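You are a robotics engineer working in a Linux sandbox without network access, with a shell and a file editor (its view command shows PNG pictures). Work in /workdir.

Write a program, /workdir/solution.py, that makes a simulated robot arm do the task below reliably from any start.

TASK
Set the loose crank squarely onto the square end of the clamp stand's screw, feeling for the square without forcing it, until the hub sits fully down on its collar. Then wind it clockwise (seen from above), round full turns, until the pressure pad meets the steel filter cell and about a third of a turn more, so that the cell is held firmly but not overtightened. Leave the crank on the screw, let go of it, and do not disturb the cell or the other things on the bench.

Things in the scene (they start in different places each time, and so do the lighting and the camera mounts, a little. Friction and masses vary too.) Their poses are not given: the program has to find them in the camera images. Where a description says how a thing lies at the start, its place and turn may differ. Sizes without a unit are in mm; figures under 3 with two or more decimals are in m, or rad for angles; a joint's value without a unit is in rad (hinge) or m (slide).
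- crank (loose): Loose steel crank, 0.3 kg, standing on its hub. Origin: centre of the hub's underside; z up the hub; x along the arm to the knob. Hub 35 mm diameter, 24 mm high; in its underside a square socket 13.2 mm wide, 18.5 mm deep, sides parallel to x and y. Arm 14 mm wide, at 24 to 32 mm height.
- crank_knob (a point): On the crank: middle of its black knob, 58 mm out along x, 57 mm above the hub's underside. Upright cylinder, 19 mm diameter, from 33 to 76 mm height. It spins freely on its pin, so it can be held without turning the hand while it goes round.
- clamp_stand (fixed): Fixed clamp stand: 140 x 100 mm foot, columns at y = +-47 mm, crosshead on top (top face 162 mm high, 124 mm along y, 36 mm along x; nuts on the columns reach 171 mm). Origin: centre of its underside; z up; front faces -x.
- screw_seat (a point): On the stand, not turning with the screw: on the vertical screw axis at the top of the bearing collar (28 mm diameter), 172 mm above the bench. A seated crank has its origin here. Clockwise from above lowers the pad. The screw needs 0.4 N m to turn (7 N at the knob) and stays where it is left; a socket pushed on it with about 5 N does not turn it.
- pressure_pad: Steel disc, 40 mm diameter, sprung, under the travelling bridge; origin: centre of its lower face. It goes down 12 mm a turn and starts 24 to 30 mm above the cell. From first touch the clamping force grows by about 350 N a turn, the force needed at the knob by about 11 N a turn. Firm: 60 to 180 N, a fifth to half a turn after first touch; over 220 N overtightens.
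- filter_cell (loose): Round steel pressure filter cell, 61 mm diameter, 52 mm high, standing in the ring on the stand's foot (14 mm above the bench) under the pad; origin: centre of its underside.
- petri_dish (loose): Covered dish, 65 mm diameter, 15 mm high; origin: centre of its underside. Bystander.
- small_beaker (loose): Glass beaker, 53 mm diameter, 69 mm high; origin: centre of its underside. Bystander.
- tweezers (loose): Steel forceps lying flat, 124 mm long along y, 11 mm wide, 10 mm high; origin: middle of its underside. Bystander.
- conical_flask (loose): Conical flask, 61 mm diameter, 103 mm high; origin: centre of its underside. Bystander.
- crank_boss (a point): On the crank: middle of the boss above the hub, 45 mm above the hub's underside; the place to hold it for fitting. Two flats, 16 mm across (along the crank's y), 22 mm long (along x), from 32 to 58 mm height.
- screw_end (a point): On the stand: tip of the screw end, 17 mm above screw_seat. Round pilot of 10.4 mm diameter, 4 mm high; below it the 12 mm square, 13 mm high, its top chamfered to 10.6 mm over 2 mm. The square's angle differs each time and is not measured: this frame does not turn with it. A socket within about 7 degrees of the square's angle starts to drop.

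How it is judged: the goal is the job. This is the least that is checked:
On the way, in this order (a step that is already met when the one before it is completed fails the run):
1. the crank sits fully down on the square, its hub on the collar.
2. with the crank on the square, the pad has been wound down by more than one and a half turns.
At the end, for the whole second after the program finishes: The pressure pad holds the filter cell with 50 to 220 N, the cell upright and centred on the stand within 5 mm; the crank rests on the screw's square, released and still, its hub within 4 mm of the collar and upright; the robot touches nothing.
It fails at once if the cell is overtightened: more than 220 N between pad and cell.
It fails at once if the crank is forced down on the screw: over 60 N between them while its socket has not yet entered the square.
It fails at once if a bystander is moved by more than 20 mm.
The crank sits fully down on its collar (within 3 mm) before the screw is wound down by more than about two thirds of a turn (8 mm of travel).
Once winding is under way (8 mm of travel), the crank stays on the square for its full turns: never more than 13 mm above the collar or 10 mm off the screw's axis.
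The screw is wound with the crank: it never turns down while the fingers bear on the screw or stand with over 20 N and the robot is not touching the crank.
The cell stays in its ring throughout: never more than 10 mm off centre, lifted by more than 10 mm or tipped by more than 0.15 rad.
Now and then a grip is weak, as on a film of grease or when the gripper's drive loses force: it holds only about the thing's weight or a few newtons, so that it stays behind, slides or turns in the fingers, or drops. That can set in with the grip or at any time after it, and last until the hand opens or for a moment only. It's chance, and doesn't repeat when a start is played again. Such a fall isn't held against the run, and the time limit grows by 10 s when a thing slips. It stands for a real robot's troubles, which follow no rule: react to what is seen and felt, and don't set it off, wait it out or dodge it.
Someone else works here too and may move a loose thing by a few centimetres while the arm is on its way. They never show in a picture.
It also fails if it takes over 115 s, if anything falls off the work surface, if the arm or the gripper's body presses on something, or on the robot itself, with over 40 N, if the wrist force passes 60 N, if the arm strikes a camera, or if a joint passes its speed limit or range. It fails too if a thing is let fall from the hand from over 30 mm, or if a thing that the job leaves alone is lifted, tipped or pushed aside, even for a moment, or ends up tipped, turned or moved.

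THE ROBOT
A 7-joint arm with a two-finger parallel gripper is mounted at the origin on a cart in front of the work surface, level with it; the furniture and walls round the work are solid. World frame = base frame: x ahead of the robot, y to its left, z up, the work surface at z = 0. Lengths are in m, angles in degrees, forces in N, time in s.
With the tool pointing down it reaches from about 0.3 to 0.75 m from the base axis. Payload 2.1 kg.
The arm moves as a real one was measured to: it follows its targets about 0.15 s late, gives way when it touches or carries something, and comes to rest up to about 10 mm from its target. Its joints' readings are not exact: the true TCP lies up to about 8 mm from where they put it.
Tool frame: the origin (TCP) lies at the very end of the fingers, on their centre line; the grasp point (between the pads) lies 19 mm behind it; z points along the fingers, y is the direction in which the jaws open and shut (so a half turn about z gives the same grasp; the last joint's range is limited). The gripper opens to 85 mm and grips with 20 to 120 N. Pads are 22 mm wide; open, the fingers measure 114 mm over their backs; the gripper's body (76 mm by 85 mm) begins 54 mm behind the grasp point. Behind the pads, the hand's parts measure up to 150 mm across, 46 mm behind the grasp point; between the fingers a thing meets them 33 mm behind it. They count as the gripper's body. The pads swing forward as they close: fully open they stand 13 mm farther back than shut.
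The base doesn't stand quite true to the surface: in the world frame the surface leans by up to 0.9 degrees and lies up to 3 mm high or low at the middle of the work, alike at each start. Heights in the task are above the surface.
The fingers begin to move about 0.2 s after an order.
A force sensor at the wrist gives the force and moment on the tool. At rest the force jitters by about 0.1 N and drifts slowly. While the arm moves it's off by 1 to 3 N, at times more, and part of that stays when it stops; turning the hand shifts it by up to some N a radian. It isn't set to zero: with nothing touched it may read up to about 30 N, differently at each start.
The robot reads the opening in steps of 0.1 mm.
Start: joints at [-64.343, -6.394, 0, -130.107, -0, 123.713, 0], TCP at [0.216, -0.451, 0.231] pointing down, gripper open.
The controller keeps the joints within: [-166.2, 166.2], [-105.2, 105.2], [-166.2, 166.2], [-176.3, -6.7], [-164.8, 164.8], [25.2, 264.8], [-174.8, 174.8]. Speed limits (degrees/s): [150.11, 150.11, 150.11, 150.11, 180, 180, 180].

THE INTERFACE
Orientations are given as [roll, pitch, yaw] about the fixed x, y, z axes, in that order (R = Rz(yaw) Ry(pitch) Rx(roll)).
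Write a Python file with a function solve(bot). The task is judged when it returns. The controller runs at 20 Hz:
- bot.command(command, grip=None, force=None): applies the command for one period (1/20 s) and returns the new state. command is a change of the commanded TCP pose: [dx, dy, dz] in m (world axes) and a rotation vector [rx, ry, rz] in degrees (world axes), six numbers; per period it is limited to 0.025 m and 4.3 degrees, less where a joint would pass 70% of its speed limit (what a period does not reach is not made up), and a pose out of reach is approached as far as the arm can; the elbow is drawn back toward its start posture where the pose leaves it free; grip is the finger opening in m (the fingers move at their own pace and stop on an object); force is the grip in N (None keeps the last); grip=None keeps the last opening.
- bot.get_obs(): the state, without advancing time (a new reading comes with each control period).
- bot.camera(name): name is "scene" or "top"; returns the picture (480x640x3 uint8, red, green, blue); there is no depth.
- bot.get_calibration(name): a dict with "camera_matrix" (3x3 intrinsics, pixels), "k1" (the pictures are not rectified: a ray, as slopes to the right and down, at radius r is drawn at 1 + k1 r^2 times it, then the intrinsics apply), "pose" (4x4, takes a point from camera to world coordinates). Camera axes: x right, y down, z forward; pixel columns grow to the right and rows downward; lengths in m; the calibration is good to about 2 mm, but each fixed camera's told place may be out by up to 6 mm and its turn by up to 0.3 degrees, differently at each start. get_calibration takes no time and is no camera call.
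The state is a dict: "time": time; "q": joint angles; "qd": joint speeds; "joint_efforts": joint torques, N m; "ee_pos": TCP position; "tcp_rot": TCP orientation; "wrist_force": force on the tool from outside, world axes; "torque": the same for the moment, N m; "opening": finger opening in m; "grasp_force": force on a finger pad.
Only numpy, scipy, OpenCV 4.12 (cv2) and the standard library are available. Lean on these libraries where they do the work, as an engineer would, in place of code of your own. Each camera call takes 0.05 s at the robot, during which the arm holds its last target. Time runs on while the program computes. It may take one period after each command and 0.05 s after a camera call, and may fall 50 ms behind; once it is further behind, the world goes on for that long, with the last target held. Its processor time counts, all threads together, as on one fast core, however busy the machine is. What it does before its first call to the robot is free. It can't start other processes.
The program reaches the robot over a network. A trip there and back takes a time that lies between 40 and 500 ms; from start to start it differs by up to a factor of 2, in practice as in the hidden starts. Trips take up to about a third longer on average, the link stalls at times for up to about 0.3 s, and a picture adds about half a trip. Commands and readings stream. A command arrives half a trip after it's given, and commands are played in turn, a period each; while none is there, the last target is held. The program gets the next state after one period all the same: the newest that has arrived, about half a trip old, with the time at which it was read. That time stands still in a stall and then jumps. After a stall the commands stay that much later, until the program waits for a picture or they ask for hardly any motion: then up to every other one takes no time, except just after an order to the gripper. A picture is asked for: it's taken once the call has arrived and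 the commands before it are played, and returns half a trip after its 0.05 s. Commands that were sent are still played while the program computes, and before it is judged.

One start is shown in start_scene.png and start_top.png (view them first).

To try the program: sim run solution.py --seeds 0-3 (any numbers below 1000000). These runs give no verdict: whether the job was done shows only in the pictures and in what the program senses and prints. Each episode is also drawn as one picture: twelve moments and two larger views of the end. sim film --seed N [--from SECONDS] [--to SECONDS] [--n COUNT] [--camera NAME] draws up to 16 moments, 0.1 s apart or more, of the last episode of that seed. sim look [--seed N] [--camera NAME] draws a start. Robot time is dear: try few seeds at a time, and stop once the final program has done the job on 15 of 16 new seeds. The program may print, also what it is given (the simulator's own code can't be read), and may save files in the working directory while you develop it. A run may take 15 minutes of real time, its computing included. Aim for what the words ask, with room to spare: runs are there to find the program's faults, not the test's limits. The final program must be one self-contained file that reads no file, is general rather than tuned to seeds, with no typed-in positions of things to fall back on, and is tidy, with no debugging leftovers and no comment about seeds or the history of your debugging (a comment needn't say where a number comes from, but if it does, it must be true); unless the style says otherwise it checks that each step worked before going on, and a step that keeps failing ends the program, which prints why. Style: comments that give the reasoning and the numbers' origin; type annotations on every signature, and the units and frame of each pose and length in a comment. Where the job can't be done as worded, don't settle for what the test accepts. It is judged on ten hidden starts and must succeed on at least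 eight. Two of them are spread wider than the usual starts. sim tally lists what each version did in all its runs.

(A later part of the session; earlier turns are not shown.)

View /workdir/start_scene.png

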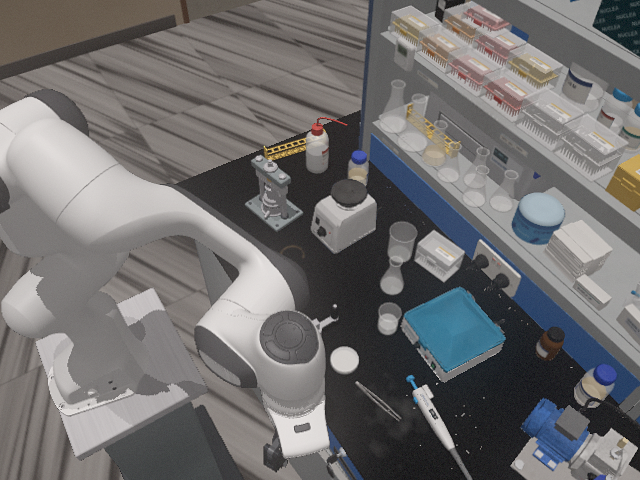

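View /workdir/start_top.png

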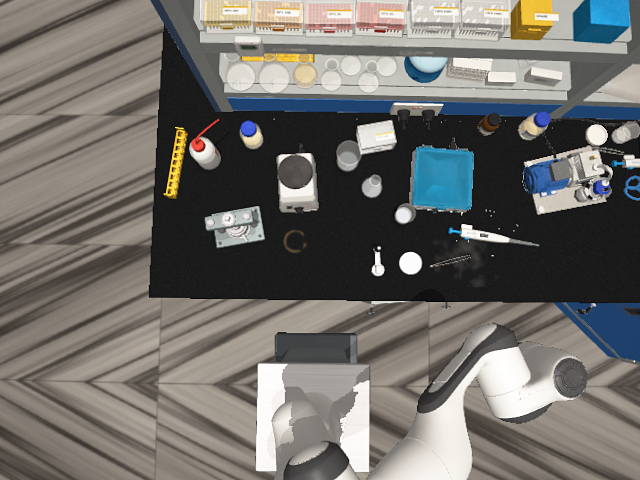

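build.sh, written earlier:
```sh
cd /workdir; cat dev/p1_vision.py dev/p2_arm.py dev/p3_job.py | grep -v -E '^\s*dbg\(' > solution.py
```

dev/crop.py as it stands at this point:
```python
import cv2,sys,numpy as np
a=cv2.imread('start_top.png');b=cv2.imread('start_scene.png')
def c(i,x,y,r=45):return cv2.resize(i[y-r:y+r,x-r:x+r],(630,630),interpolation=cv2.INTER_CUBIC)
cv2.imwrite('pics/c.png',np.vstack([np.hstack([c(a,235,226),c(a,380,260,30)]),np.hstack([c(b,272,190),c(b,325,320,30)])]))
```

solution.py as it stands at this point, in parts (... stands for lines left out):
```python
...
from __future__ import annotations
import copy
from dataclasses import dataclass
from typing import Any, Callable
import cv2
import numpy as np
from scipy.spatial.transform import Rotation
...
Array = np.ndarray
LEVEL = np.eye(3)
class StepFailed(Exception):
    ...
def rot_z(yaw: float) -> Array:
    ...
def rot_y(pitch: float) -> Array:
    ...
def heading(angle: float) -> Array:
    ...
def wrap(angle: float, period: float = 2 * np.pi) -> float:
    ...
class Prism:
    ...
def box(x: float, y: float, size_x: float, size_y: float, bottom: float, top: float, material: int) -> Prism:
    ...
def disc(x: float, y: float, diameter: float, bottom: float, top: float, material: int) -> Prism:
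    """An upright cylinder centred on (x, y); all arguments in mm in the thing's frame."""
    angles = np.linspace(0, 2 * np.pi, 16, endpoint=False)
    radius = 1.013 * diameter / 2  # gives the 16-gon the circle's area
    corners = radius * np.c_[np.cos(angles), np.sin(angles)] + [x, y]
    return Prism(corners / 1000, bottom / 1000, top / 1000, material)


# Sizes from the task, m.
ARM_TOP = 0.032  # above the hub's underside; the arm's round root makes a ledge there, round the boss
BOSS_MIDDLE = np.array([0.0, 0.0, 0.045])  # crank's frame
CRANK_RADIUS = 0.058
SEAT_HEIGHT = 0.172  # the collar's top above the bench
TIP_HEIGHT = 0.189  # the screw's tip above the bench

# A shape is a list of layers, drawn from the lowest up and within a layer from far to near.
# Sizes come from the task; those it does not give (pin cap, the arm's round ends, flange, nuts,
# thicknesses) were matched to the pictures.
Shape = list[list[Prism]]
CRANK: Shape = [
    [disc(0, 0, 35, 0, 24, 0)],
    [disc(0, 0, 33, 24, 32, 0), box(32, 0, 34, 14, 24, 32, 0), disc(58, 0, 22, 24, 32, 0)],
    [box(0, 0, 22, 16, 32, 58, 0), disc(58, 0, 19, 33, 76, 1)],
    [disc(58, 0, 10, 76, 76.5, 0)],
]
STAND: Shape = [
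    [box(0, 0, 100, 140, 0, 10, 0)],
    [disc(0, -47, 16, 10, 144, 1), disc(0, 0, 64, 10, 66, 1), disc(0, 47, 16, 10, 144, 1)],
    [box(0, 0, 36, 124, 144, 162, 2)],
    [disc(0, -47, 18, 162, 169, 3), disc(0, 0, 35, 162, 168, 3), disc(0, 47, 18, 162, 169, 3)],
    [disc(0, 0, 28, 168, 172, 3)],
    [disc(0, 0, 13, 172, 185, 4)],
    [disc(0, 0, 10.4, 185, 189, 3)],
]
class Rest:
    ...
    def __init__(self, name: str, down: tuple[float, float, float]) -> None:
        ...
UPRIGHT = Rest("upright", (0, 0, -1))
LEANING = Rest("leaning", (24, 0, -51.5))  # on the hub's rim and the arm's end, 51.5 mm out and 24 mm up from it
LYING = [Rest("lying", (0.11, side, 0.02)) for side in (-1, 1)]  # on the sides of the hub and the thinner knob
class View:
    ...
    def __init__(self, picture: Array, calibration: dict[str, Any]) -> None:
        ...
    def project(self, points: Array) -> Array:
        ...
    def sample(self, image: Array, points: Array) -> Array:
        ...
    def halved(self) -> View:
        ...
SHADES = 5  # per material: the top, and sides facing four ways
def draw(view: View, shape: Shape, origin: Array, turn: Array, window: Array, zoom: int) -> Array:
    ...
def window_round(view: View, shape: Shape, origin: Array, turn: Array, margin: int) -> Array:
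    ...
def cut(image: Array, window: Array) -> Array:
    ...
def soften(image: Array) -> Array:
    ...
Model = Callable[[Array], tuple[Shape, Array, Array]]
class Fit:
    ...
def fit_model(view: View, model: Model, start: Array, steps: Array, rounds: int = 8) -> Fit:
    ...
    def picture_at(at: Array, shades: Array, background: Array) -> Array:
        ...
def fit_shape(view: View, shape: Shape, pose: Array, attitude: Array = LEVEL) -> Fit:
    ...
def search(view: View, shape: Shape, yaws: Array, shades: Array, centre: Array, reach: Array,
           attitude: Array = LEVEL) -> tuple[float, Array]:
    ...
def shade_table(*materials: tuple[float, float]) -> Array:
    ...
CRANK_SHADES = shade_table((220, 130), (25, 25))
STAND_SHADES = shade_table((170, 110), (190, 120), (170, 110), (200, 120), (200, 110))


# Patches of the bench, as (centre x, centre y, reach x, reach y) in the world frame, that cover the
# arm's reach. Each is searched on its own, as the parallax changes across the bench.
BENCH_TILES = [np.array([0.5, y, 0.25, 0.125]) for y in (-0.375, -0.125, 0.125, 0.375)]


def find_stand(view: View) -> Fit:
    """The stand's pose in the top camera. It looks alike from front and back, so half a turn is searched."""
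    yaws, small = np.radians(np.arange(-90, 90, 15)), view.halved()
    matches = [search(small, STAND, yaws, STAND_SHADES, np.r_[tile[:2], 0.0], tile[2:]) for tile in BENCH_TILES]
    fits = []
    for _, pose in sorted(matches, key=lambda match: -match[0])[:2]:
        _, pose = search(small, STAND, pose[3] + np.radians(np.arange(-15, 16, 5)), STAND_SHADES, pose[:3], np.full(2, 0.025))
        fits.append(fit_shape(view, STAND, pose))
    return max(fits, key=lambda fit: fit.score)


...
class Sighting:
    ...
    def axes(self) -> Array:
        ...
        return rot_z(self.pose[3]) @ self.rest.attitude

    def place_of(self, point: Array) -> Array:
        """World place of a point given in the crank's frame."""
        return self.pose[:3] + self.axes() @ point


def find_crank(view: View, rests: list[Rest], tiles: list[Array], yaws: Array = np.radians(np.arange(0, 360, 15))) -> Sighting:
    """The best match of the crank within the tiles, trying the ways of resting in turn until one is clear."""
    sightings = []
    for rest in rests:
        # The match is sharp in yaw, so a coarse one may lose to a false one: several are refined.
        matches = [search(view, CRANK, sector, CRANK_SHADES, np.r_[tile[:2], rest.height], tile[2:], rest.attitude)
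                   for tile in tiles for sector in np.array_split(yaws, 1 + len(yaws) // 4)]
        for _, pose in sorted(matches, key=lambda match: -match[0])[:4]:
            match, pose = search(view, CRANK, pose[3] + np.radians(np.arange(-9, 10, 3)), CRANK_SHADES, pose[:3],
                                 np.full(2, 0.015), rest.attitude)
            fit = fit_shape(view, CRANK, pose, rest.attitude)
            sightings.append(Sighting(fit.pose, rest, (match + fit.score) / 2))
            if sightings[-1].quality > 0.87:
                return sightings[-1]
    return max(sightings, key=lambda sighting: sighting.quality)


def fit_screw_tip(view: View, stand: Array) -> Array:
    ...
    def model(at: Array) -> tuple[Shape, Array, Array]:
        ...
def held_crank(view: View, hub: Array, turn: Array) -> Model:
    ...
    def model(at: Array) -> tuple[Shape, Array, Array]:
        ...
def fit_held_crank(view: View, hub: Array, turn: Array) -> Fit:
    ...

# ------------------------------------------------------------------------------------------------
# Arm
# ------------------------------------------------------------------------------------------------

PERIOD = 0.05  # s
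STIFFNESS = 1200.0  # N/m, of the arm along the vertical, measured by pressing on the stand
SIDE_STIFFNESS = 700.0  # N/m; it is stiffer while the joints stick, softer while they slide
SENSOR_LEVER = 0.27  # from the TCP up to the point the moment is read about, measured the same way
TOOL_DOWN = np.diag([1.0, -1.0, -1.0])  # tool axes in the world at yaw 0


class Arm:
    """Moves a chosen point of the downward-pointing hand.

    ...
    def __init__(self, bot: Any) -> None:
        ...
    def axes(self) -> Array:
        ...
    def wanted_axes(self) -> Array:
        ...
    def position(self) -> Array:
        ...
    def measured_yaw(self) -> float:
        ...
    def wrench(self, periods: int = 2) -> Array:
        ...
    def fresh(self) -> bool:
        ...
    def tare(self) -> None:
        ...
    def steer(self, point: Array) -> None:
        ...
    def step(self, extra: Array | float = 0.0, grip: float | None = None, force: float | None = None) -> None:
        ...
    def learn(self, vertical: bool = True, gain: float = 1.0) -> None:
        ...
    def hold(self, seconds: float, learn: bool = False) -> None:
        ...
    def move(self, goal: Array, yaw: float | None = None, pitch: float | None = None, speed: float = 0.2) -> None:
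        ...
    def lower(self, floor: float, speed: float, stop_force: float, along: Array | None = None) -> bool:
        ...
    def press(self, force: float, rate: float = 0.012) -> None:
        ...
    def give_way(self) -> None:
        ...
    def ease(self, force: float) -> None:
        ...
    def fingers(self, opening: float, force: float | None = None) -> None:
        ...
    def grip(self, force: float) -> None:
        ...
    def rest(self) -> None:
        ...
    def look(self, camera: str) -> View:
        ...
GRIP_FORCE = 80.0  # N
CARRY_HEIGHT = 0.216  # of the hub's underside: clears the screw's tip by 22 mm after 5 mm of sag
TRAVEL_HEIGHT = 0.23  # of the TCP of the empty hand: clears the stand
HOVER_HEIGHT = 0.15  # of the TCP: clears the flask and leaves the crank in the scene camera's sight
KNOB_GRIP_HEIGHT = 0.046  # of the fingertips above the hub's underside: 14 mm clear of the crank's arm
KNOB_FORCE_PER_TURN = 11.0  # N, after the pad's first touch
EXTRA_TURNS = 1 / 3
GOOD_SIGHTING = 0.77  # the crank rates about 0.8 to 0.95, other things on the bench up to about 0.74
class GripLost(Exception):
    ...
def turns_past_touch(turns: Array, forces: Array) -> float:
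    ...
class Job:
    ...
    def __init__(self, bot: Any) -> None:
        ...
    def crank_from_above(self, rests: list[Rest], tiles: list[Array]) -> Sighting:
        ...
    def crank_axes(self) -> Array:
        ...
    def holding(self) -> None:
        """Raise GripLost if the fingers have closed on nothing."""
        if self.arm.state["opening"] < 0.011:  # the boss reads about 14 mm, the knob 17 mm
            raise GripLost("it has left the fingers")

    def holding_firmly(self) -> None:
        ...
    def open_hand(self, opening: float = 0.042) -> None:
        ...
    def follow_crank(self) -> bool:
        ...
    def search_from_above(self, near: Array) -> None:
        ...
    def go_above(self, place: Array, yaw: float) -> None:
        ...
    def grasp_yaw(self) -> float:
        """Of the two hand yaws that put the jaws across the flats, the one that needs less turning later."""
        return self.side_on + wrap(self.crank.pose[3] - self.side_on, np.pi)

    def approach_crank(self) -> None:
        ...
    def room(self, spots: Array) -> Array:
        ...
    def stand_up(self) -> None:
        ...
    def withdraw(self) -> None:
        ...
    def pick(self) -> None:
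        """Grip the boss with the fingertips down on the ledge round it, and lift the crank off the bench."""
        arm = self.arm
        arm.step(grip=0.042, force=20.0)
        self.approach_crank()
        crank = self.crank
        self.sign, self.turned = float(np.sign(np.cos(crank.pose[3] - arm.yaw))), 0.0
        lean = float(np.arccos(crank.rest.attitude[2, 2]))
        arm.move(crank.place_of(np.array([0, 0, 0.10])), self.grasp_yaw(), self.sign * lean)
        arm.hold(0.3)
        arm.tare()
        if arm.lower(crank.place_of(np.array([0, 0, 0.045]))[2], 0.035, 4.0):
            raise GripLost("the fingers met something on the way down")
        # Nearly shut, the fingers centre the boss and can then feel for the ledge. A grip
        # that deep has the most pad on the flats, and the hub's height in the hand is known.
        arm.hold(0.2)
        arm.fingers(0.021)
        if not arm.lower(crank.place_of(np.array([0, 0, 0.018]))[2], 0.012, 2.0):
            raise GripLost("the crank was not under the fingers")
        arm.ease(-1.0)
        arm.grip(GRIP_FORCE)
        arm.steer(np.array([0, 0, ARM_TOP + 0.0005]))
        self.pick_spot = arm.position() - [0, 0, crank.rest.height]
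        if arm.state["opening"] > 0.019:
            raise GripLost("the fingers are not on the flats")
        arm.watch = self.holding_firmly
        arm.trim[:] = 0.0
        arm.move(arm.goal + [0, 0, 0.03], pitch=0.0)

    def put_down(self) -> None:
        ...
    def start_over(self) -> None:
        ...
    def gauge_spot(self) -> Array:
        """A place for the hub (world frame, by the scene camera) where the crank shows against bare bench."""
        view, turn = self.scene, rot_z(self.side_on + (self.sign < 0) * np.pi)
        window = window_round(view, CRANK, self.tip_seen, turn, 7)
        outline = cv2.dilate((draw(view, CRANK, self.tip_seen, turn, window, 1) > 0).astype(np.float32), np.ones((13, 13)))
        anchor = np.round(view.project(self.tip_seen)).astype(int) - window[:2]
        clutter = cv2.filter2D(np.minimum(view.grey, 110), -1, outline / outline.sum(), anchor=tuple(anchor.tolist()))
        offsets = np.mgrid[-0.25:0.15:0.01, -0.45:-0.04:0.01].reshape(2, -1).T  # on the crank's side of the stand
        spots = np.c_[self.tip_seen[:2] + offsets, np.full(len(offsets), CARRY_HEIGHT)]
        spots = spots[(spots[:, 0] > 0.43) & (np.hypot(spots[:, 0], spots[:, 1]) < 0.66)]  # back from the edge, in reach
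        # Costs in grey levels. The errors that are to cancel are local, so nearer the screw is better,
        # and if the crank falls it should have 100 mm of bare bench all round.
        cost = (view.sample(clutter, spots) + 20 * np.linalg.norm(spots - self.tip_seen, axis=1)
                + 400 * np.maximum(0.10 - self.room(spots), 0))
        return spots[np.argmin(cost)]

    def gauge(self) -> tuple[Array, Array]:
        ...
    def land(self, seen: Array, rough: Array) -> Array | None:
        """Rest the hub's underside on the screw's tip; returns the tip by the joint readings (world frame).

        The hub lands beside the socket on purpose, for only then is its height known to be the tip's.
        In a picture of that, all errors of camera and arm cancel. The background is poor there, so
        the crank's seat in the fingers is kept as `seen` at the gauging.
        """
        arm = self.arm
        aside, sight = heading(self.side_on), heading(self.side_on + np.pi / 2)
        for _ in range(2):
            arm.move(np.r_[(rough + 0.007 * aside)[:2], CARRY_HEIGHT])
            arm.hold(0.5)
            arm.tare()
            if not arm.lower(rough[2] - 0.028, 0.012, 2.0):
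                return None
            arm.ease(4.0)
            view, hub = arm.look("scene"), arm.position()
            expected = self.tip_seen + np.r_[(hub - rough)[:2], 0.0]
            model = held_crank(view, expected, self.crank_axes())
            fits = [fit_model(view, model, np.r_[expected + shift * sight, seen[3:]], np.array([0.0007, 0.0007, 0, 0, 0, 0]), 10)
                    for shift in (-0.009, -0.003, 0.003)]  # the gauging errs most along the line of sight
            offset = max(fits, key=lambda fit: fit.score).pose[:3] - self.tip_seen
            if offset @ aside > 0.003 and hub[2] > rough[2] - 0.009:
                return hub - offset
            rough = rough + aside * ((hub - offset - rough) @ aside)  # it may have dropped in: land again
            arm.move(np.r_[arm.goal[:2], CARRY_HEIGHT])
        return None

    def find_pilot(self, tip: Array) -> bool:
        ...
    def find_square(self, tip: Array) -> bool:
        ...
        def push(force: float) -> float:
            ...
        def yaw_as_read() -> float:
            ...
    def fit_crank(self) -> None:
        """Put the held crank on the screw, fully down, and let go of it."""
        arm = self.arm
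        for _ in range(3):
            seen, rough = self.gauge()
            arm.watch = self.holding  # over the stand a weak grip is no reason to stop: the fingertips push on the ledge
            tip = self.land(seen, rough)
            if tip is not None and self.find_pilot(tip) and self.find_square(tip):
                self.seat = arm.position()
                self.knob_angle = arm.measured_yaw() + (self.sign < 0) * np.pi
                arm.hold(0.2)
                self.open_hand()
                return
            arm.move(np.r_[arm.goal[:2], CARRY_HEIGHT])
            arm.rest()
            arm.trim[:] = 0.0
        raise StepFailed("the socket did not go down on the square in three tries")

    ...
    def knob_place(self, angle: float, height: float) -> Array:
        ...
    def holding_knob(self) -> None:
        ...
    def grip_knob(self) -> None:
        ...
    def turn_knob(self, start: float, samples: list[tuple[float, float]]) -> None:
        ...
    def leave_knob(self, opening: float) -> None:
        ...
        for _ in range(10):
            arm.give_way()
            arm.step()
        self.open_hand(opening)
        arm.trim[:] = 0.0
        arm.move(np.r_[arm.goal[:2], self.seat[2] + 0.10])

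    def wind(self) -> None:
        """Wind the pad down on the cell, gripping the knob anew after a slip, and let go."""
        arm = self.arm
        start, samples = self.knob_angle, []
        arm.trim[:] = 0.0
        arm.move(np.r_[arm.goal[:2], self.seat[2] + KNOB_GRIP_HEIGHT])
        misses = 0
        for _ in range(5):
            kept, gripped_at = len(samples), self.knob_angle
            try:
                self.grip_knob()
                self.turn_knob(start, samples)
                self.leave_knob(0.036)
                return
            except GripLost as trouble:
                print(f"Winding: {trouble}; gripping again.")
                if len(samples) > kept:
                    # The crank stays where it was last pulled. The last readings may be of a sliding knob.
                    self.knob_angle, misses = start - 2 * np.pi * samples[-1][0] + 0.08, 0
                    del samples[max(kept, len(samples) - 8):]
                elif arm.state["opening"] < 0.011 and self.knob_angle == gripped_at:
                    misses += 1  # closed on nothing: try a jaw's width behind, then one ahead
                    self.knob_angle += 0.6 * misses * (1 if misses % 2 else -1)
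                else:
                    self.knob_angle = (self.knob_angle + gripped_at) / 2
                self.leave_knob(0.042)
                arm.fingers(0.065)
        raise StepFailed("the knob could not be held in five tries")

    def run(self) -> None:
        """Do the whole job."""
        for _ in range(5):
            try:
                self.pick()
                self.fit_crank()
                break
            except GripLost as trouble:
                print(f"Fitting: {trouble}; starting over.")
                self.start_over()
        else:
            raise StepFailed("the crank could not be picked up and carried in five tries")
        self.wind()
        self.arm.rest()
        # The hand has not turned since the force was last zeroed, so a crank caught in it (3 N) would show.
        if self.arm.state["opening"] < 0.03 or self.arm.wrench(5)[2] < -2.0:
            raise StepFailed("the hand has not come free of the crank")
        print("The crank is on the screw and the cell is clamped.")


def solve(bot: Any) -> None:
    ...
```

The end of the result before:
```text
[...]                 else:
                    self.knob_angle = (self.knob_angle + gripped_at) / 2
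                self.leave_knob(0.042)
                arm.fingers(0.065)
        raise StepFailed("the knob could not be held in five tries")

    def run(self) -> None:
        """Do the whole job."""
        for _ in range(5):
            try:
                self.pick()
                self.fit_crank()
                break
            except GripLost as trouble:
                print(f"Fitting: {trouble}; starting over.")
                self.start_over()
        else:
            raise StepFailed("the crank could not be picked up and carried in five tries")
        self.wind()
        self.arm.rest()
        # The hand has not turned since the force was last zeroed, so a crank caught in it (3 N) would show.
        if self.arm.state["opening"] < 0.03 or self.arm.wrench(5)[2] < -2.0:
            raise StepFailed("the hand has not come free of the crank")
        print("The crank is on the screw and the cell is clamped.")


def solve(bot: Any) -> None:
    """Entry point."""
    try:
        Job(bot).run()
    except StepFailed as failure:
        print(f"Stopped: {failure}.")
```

```bash
cd /workdir; python3 - <<'E'
s=open('dev/p3_job.py').read()
def rep(a,b):
    global s
    assert a in s,a
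    s=s.replace(a,b)
rep('''        return self.side_on + wrap(self.crank.pose[3] - self.side_on, np.pi)
''','''        # The present yaw has a small say, so that noise cannot flip the choice when the two are alike.
        wish = self.side_on + np.clip(self.arm.yaw - self.side_on, -0.1, 0.1)
        return wish + wrap(self.crank.pose[3] - wish, np.pi)
''')
rep("the boss reads about 14 mm, the knob 17 mm","the pads give: the boss reads about 14 mm, the knob 16 mm")
rep('''            fits = [fit_model(view, model, np.r_[expected + shift * sight, seen[3:]], np.array([0.0007, 0.0007, 0, 0, 0, 0]), 10)
''','''            steps = np.array([0.0007, 0.0007, 0, 0, 0, 0])
            fits = [fit_model(view, model, np.r_[expected + shift * sight, seen[3:]], steps, rounds=10)
''')
rep('''            arm.watch = self.holding  # over the stand a weak grip is no reason to stop: the fingertips push on the ledge
''','''            # Over the stand a weak grip is no reason to stop: the fingertips push on the ledge.
            arm.watch = self.holding
''')
rep('''                arm.hold(0.2)
                self.open_hand()
''','''                print(f"The crank is seated, {1000 * (tip[2] - self.seat[2]):.1f} mm below the screw's tip.")
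                arm.hold(0.2)
                self.open_hand()
''')
rep('''    def wind(self) -> None:
        """Wind the pad down on the cell, gripping the knob anew after a slip, and let go."""''','''    def wind(self) -> list[tuple[float, float]]:
        """Wind the pad down on the cell, gripping the knob anew after a slip, and let go; returns the samples."""''')
rep('''                self.leave_knob(0.036)
                return
''','''                self.leave_knob(0.036)
                return samples
''')
rep('''print(f"Winding: {trouble}; gripping again.")''','''print(f"Winding: {trouble}.")''')
rep('''                self.leave_knob(0.042)
''','''                self.leave_knob(0.042)
                if samples and turns_past_touch(*np.array(samples).T) > 0.25:  # firm already
                    return samples
''')
rep('''        self.wind()
''','''        turns, forces = np.array(self.wind()).T
''')
rep('''        print("The crank is on the screw and the cell is clamped.")''','''        print(f"The cell is clamped: {turns[-1]:.2f} turns, the last {turns_past_touch(turns, forces):.2f} after first "
              f"touch; the knob force rose from {np.median(forces):.1f} to {forces[-5:].mean():.1f} N.")''')
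rep('''        # Nearly shut, the fingers centre the boss and can then feel for the ledge. A grip
        # that deep has the most pad on the flats, and the hub's height in the hand is known.''','''        # Nearly shut, the fingers centre the boss and can then feel for the ledge. A grip that deep
        # has the most pad on the flats, and the hub's height in the hand is known.''')
rep('''        outline = cv2.dilate((draw(view, CRANK, self.tip_seen, turn, window, 1) > 0).astype(np.float32), np.ones((13, 13)))
''','''        outline = (draw(view, CRANK, self.tip_seen, turn, window, 1) > 0).astype(np.float32)
        outline = cv2.dilate(outline, np.ones((13, 13)))
''')
open('dev/p3_job.py','w').write(s)
s=open('dev/p2_arm.py').read()
rep("# N/m; it is stiffer while the joints stick, softer while they slide","# N/m; the arm has about 450, and assuming more keeps `give_way` from overshooting")
rep("measured the same way","also measured by pressing")
open('dev/p2_arm.py','w').write(s)
s=open('dev/p1_vision.py').read()
rep('''def find_crank(view: View, rests: list[Rest], tiles: list[Array], yaws: Array = np.radians(np.arange(0, 360, 15))) -> Sighting:''','''def find_crank(view: View, rests: list[Rest], tiles: list[Array], yaws: Array = ALL_YAWS) -> Sighting:''')
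rep("\n\n\ndef find_stand","\nALL_YAWS = np.radians(np.arange(0, 360, 15))\n\n\ndef find_stand")
rep('''        _, pose = search(small, STAND, pose[3] + np.radians(np.arange(-15, 16, 5)), STAND_SHADES, pose[:3], np.full(2, 0.025))
''','''        finer = pose[3] + np.radians(np.arange(-15, 16, 5))
        _, pose = search(small, STAND, finer, STAND_SHADES, pose[:3], np.full(2, 0.025))
''')
rep("# Sizes from the task, m.","# Sizes from the task.")
rep("SEAT_HEIGHT = 0.172  # the collar's top above the bench\n","")
open('dev/p1_vision.py','w').write(s)
E
bash dev/build.sh; grep -n SEAT_HEIGHT solution.py; python3 -c "import solution"; sim run solution.py --seeds 1000-1007 | grep -v -E "drawn|printed"
```

```text
seed 1000: ran (60.34 s, 2.09 s of it while the program computed)
  peaks (forces smoothed over 0.04 s; joint_speed as a share of its limit): {'wrist_N': 12.42, 'joint_speed': 0.28}; upsets: ['crank was moved 30 mm at 4.3 s']
    The crank is seated, 16.9 mm below the screw's tip.
    The cell is clamped: 2.53 turns, the last 0.32 after first touch; the knob force rose from 7.3 to 11.5 N.
seed 1001: ran (64.02 s, 3.13 s of it while the program computed)
  peaks (forces smoothed over 0.04 s; joint_speed as a share of its limit): {'wrist_N': 12.32, 'joint_speed': 0.27}; upsets: ['crank was moved 31 mm at 7.1 s']
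    The crank is seated, 17.0 mm below the screw's tip.
    The cell is clamped: 2.71 turns, the last 0.32 after first touch; the knob force rose from 7.3 to 11.7 N.
seed 1002: ran (63.42 s, 2.33 s of it while the program computed)
  peaks (forces smoothed over 0.04 s; joint_speed as a share of its limit): {'wrist_N': 12.11, 'joint_speed': 0.46}
    The crank is seated, 17.0 mm below the screw's tip.
    The cell is clamped: 2.35 turns, the last 0.32 after first touch; the knob force rose from 7.4 to 11.4 N.
seed 1003: ran (62.5 s, 4.64 s of it while the program computed)
  peaks (forces smoothed over 0.04 s; joint_speed as a share of its limit): {'wrist_N': 12.04, 'joint_speed': 0.53}; upsets: ['crank was moved 34 mm at 6.3 s']
    The crank is seated, 16.5 mm below the screw's tip.
    The cell is clamped: 2.30 turns, the last 0.32 after first touch; the knob force rose from 7.3 to 11.4 N.
seed 1004: ran (69.6 s, 3.92 s of it while the program computed)
  peaks (forces smoothed over 0.04 s; joint_speed as a share of its limit): {'wrist_N': 11.75, 'joint_speed': 0.31}; upsets: ['crank was moved 32 mm at 6.3 s']
    The crank is seated, 16.8 mm below the screw's tip.
    The cell is clamped: 2.64 turns, the last 0.32 after first touch; the knob force rose from 7.3 to 11.5 N.
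seed 1005: ran (64.57 s, 1.8 s of it while the program computed)
  peaks (forces smoothed over 0.04 s; joint_speed as a share of its limit): {'wrist_N': 11.92, 'joint_speed': 0.32}
    The crank is seated, 17.0 mm below the screw's tip.
    The cell is clamped: 2.42 turns, the last 0.32 after first touch; the knob force rose from 7.3 to 11.4 N.
seed 1006: ran (62.66 s, 1.97 s of it while the program computed)
  peaks (forces smoothed over 0.04 s; joint_speed as a share of its limit): {'wrist_N': 12.42, 'joint_speed': 0.42}; upsets: ['crank was moved 27 mm at 5.2 s']
    The crank is seated, 16.9 mm below the screw's tip.
    The cell is clamped: 2.45 turns, the last 0.32 after first touch; the knob force rose from 7.4 to 11.6 N.
seed 1007: ran (71.28 s, 1.53 s of it while the program computed)
  peaks (forces smoothed over 0.04 s; joint_speed as a share of its limit): {'wrist_N': 11.75, 'joint_speed': 0.47}; upsets: ['crank was moved 19 mm at 4.1 s']
    Fitting: the grip has gone weak; starting over.
    The crank is seated, 16.6 mm below the screw's tip.
    The cell is clamped: 2.61 turns, the last 0.32 after first touch; the knob force rose from 7.2 to 11.4 N.
8 run
```

```bash
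cd /workdir; sim run solution.py --seeds 1008-1015 | grep -v -E "drawn|printed"; sim tally | tail -3; python3 - <<'E'
import cv2,glob,numpy as np,os
t=[]
for s in range(1000,1016):
    im=cv2.imread(max(glob.glob(f'pics/film_*_{s}.png'),key=os.path.getmtime));c=cv2.resize(im[760:1040,760:1040],(400,400),interpolation=cv2.INTER_CUBIC);c=cv2.convertScaleAbs(c,alpha=1.3);cv2.putText(c,str(s),(4,390),0,.6,(0,255,0));t.append(c)
cv2.imwrite('pics/c.png',np.vstack([np.hstack(t[i:i+4]) for i in range(0,16,4)]))
E
```

View /workdir/pics/c.png

```text
seed 1008: ran (63.27 s, 4.43 s of it while the program computed)
  peaks (forces smoothed over 0.04 s; joint_speed as a share of its limit): {'wrist_N': 12.2, 'joint_speed': 0.28}; upsets: ['crank was moved 19 mm at 6.5 s']
    The crank is seated, 16.9 mm below the screw's tip.
    The cell is clamped: 2.67 turns, the last 0.32 after first touch; the knob force rose from 7.3 to 11.8 N.
seed 1009: ran (61.84 s, 1.86 s of it while the program computed)
  peaks (forces smoothed over 0.04 s; joint_speed as a share of its limit): {'wrist_N': 11.59, 'joint_speed': 0.28}; upsets: ['crank was moved 32 mm at 4.5 s']
    The crank is seated, 16.8 mm below the screw's tip.
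    The cell is clamped: 2.77 turns, the last 0.32 after first touch; the knob force rose from 7.3 to 11.4 N.
seed 1010: ran (63.62 s, 3.87 s of it while the program computed)
  peaks (forces smoothed over 0.04 s; joint_speed as a share of its limit): {'wrist_N': 12.32, 'joint_speed': 0.46}
    The crank is seated, 16.8 mm below the screw's tip.
    The cell is clamped: 2.75 turns, the last 0.32 after first touch; the knob force rose from 7.3 to 12.0 N.
seed 1011: ran (59.68 s, 2.47 s of it while the program computed)
  peaks (forces smoothed over 0.04 s; joint_speed as a share of its limit): {'wrist_N': 12.28, 'joint_speed': 0.4}; upsets: ['crank was moved 32 mm at 5.9 s']
    The crank is seated, 16.7 mm below the screw's tip.
    The cell is clamped: 2.29 turns, the last 0.32 after first touch; the knob force rose from 7.3 to 12.0 N.
seed 1012: ran (58.37 s, 2.65 s of it while the program computed)
  peaks (forces smoothed over 0.04 s; joint_speed as a share of its limit): {'wrist_N': 11.99, 'joint_speed': 0.43}
    The crank is seated, 16.9 mm below the screw's tip.
    The cell is clamped: 2.28 turns, the last 0.32 after first touch; the knob force rose from 7.3 to 11.5 N.
seed 1013: ran (62.73 s, 1.18 s of it while the program computed)
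  peaks (forces smoothed over 0.04 s; joint_speed as a share of its limit): {'wrist_N': 12.01, 'joint_speed': 0.32}; upsets: ['crank was moved 30 mm at 4.7 s']
    The crank is seated, 17.1 mm below the screw's tip.
    The cell is clamped: 2.40 turns, the last 0.32 after first touch; the knob force rose from 7.4 to 11.7 N.
seed 1014: ran (78.23 s, 1.59 s of it while the program computed)
  peaks (forces smoothed over 0.04 s; joint_speed as a share of its limit): {'wrist_N': 13.47, 'joint_speed': 0.38}
    Fitting: the grip has gone weak; starting over.
    The crank is seated, 16.9 mm below the screw's tip.
    The cell is clamped: 2.48 turns, the last 0.32 after first touch; the knob force rose from 7.4 to 11.4 N.
seed 1015: ran (65.84 s, 2.93 s of it while the program computed)
  peaks (forces smoothed over 0.04 s; joint_speed as a share of its limit): {'wrist_N': 12.81, 'joint_speed': 0.36}; upsets: ['crank was moved 29 mm at 5.9 s']
    The crank is seated, 16.7 mm below the screw's tip.
    The cell is clamped: 2.63 turns, the last 0.32 after first touch; the knob force rose from 7.4 to 11.7 N.
8 run
version 17, dev/inj24.py: 1 runs, on seeds 24; peak wrist force 13 N, highest fall 150 mm, largest shift of a thing to be left alone 0 mm
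version 18, dev/inj.py: 3 runs, on seeds 25-27; peak wrist force 12 N, highest fall 179 mm, largest shift of a thing to be left alone 3 mm
version 19, solution.py as it stands: 16 runs, on seeds 1000-1015; peak wrist force 14 N, highest fall 0 mm, largest shift of a thing to be left alone 0 mm
```

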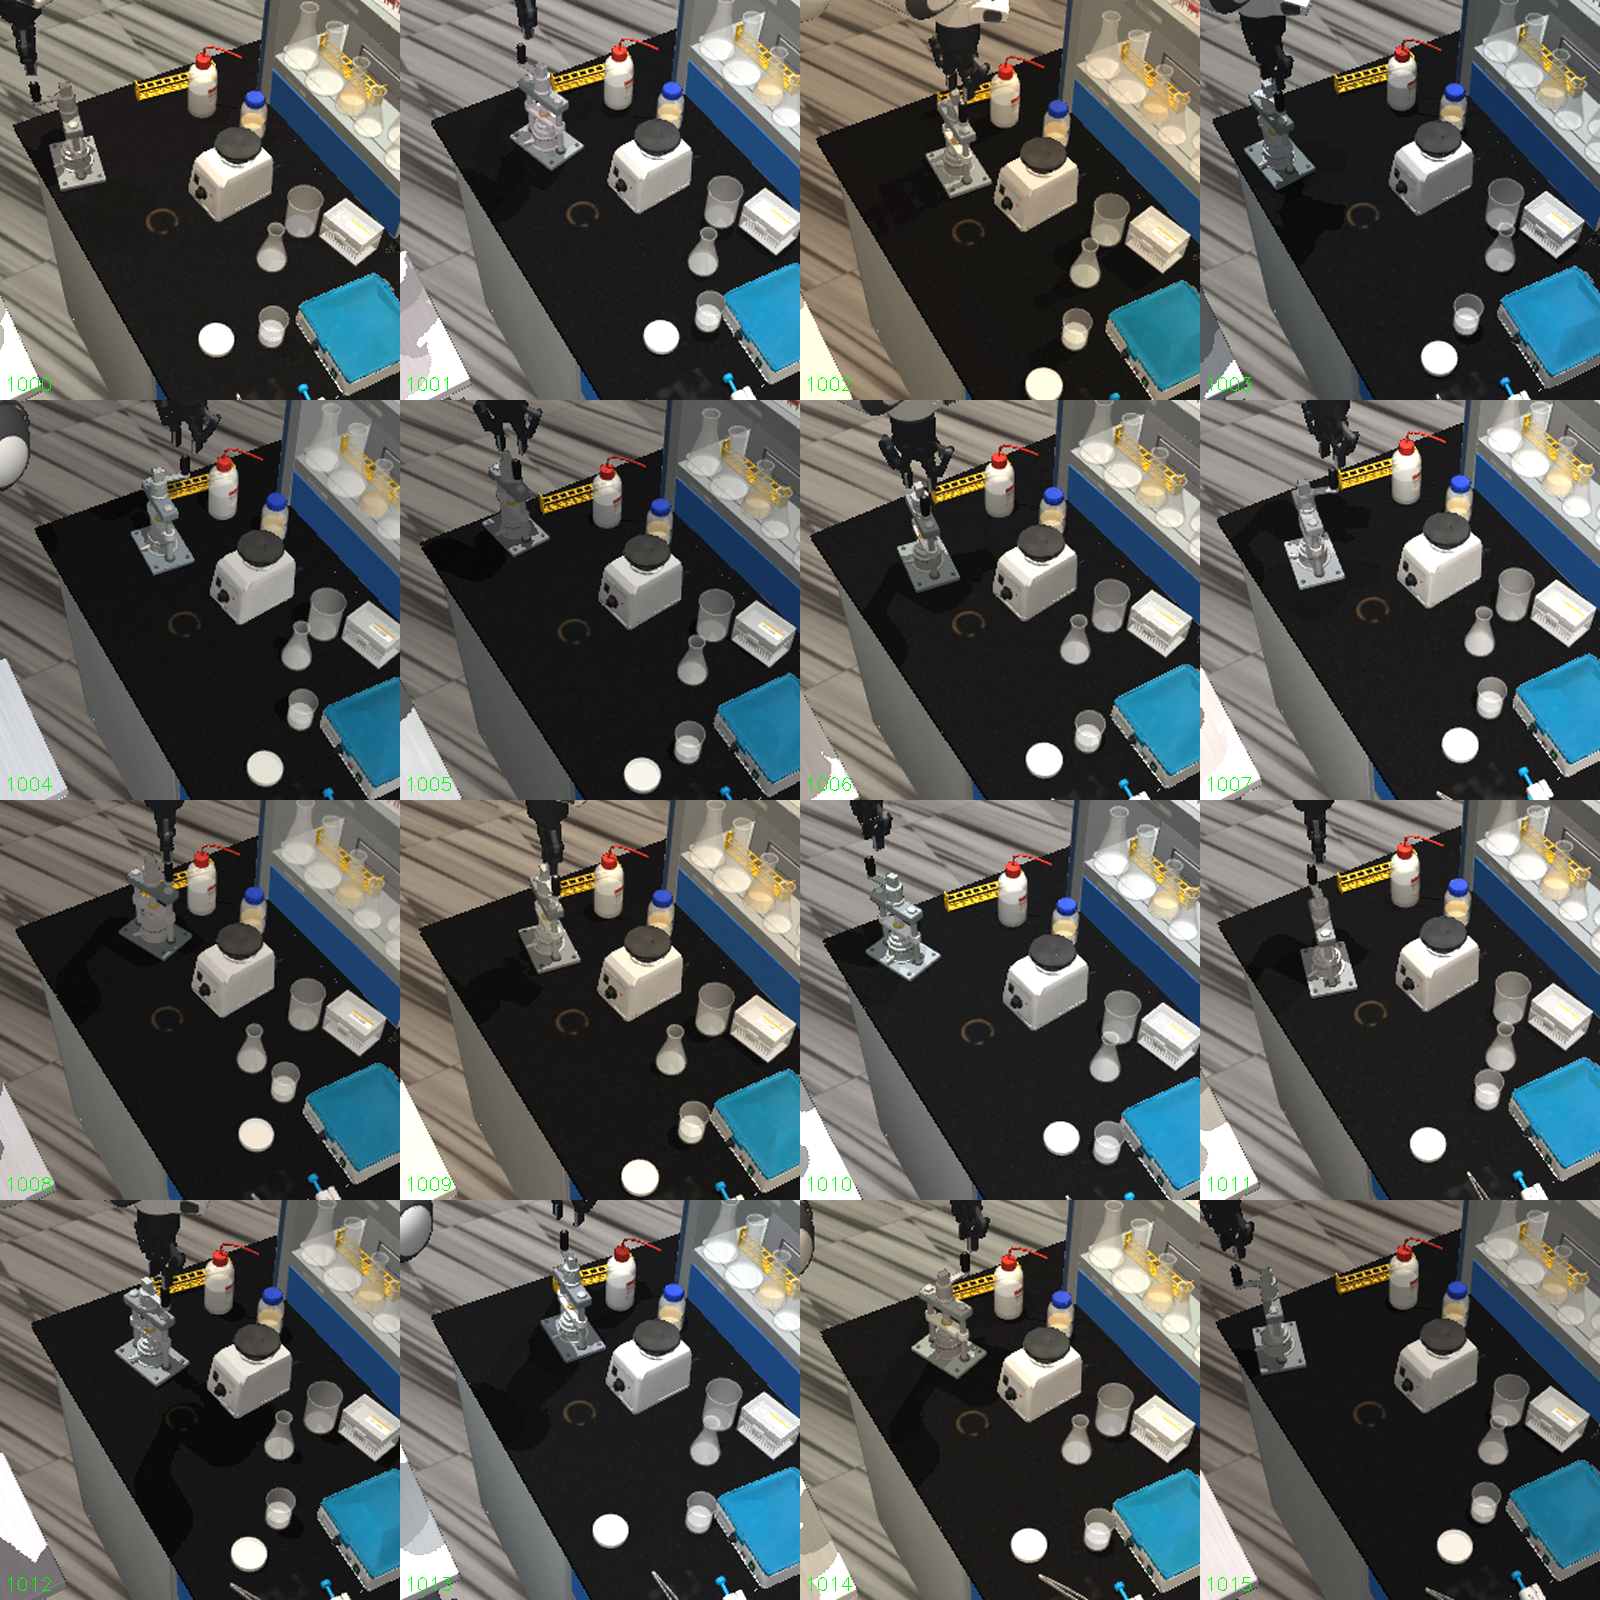

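```bash
cd /workdir; grep -n -i -E "dbg|seed|open\(|pickle" solution.py; python3 - <<'E'
import ast
t=ast.parse(open('solution.py').read())
print([f.name for f in ast.walk(t) if isinstance(f,ast.FunctionDef) and (f.returns is None or any(a.annotation is None and a.arg!='self' for a in f.args.args))])
E
sim tally | cut -c1-175
```

```text
[]
versions 1-7: 16 runs
version 8, dev/run.py: 8 runs, on seeds 3-10; peak wrist force 16 N, highest fall 0 mm, largest shift of a thing to be left alone 0 mm
version 9, dev/run.py: 6 runs, on seeds 4,7,11-12,14,20; peak wrist force 13 N, highest fall 0 mm, largest shift of a thing to be left alone 0 mm
version 10, dev/inj21.py: 1 runs, on seeds 21; peak wrist force 13 N, highest fall 0 mm, largest shift of a thing to be left alone 0 mm
version 11, dev/inj22.py: 1 runs, on seeds 22; peak wrist force 8 N, highest fall 152 mm, largest shift of a thing to be left alone 0 mm
version 12, dev/inj23.py: 1 runs, on seeds 23; peak wrist force 10 N, highest fall 0 mm, largest shift of a thing to be left alone 0 mm
version 13, dev/inj22.py: 1 runs, on seeds 22; peak wrist force 8 N, highest fall 655 mm, largest shift of a thing to be left alone 0 mm
version 14, dev/inj23.py: 1 runs, on seeds 23; peak wrist force 12 N, highest fall 0 mm, largest shift of a thing to be left alone 0 mm
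version 15, dev/inj22.py: 1 runs, on seeds 22; peak wrist force 7 N, highest fall 816 mm, largest shift of a thing to be left alone 0 mm
version 16, dev/inj24.py: 1 runs, on seeds 24; peak wrist force 8 N, highest fall 164 mm, largest shift of a thing to be left alone 0 mm
version 17, dev/inj24.py: 1 runs, on seeds 24; peak wrist force 13 N, highest fall 150 mm, largest shift of a thing to be left alone 0 mm
version 18, dev/inj.py: 3 runs, on seeds 25-27; peak wrist force 12 N, highest fall 179 mm, largest shift of a thing to be left alone 3 mm
version 19, solution.py as it stands: 16 runs, on seeds 1000-1015; peak wrist force 14 N, highest fall 0 mm, largest shift of a thing to be left alone 0 mm
```

```bash
cd /workdir && python3 -m py_compile solution.py && wc -l solution.py && sim tally | tail -30
```

```text
1157 solution.py
versions 1-7: 16 runs
version 8, dev/run.py: 8 runs, on seeds 3-10; peak wrist force 16 N, highest fall 0 mm, largest shift of a thing to be left alone 0 mm
version 9, dev/run.py: 6 runs, on seeds 4,7,11-12,14,20; peak wrist force 13 N, highest fall 0 mm, largest shift of a thing to be left alone 0 mm
version 10, dev/inj21.py: 1 runs, on seeds 21; peak wrist force 13 N, highest fall 0 mm, largest shift of a thing to be left alone 0 mm
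version 11, dev/inj22.py: 1 runs, on seeds 22; peak wrist force 8 N, highest fall 152 mm, largest shift of a thing to be left alone 0 mm
version 12, dev/inj23.py: 1 runs, on seeds 23; peak wrist force 10 N, highest fall 0 mm, largest shift of a thing to be left alone 0 mm
version 13, dev/inj22.py: 1 runs, on seeds 22; peak wrist force 8 N, highest fall 655 mm, largest shift of a thing to be left alone 0 mm
version 14, dev/inj23.py: 1 runs, on seeds 23; peak wrist force 12 N, highest fall 0 mm, largest shift of a thing to be left alone 0 mm
version 15, dev/inj22.py: 1 runs, on seeds 22; peak wrist force 7 N, highest fall 816 mm, largest shift of a thing to be left alone 0 mm
version 16, dev/inj24.py: 1 runs, on seeds 24; peak wrist force 8 N, highest fall 164 mm, largest shift of a thing to be left alone 0 mm
version 17, dev/inj24.py: 1 runs, on seeds 24; peak wrist force 13 N, highest fall 150 mm, largest shift of a thing to be left alone 0 mm
version 18, dev/inj.py: 3 runs, on seeds 25-27; peak wrist force 12 N, highest fall 179 mm, largest shift of a thing to be left alone 3 mm
version 19, solution.py as it stands: 16 runs, on seeds 1000-1015; peak wrist force 14 N, highest fall 0 mm, largest shift of a thing to be left alone 0 mm
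```

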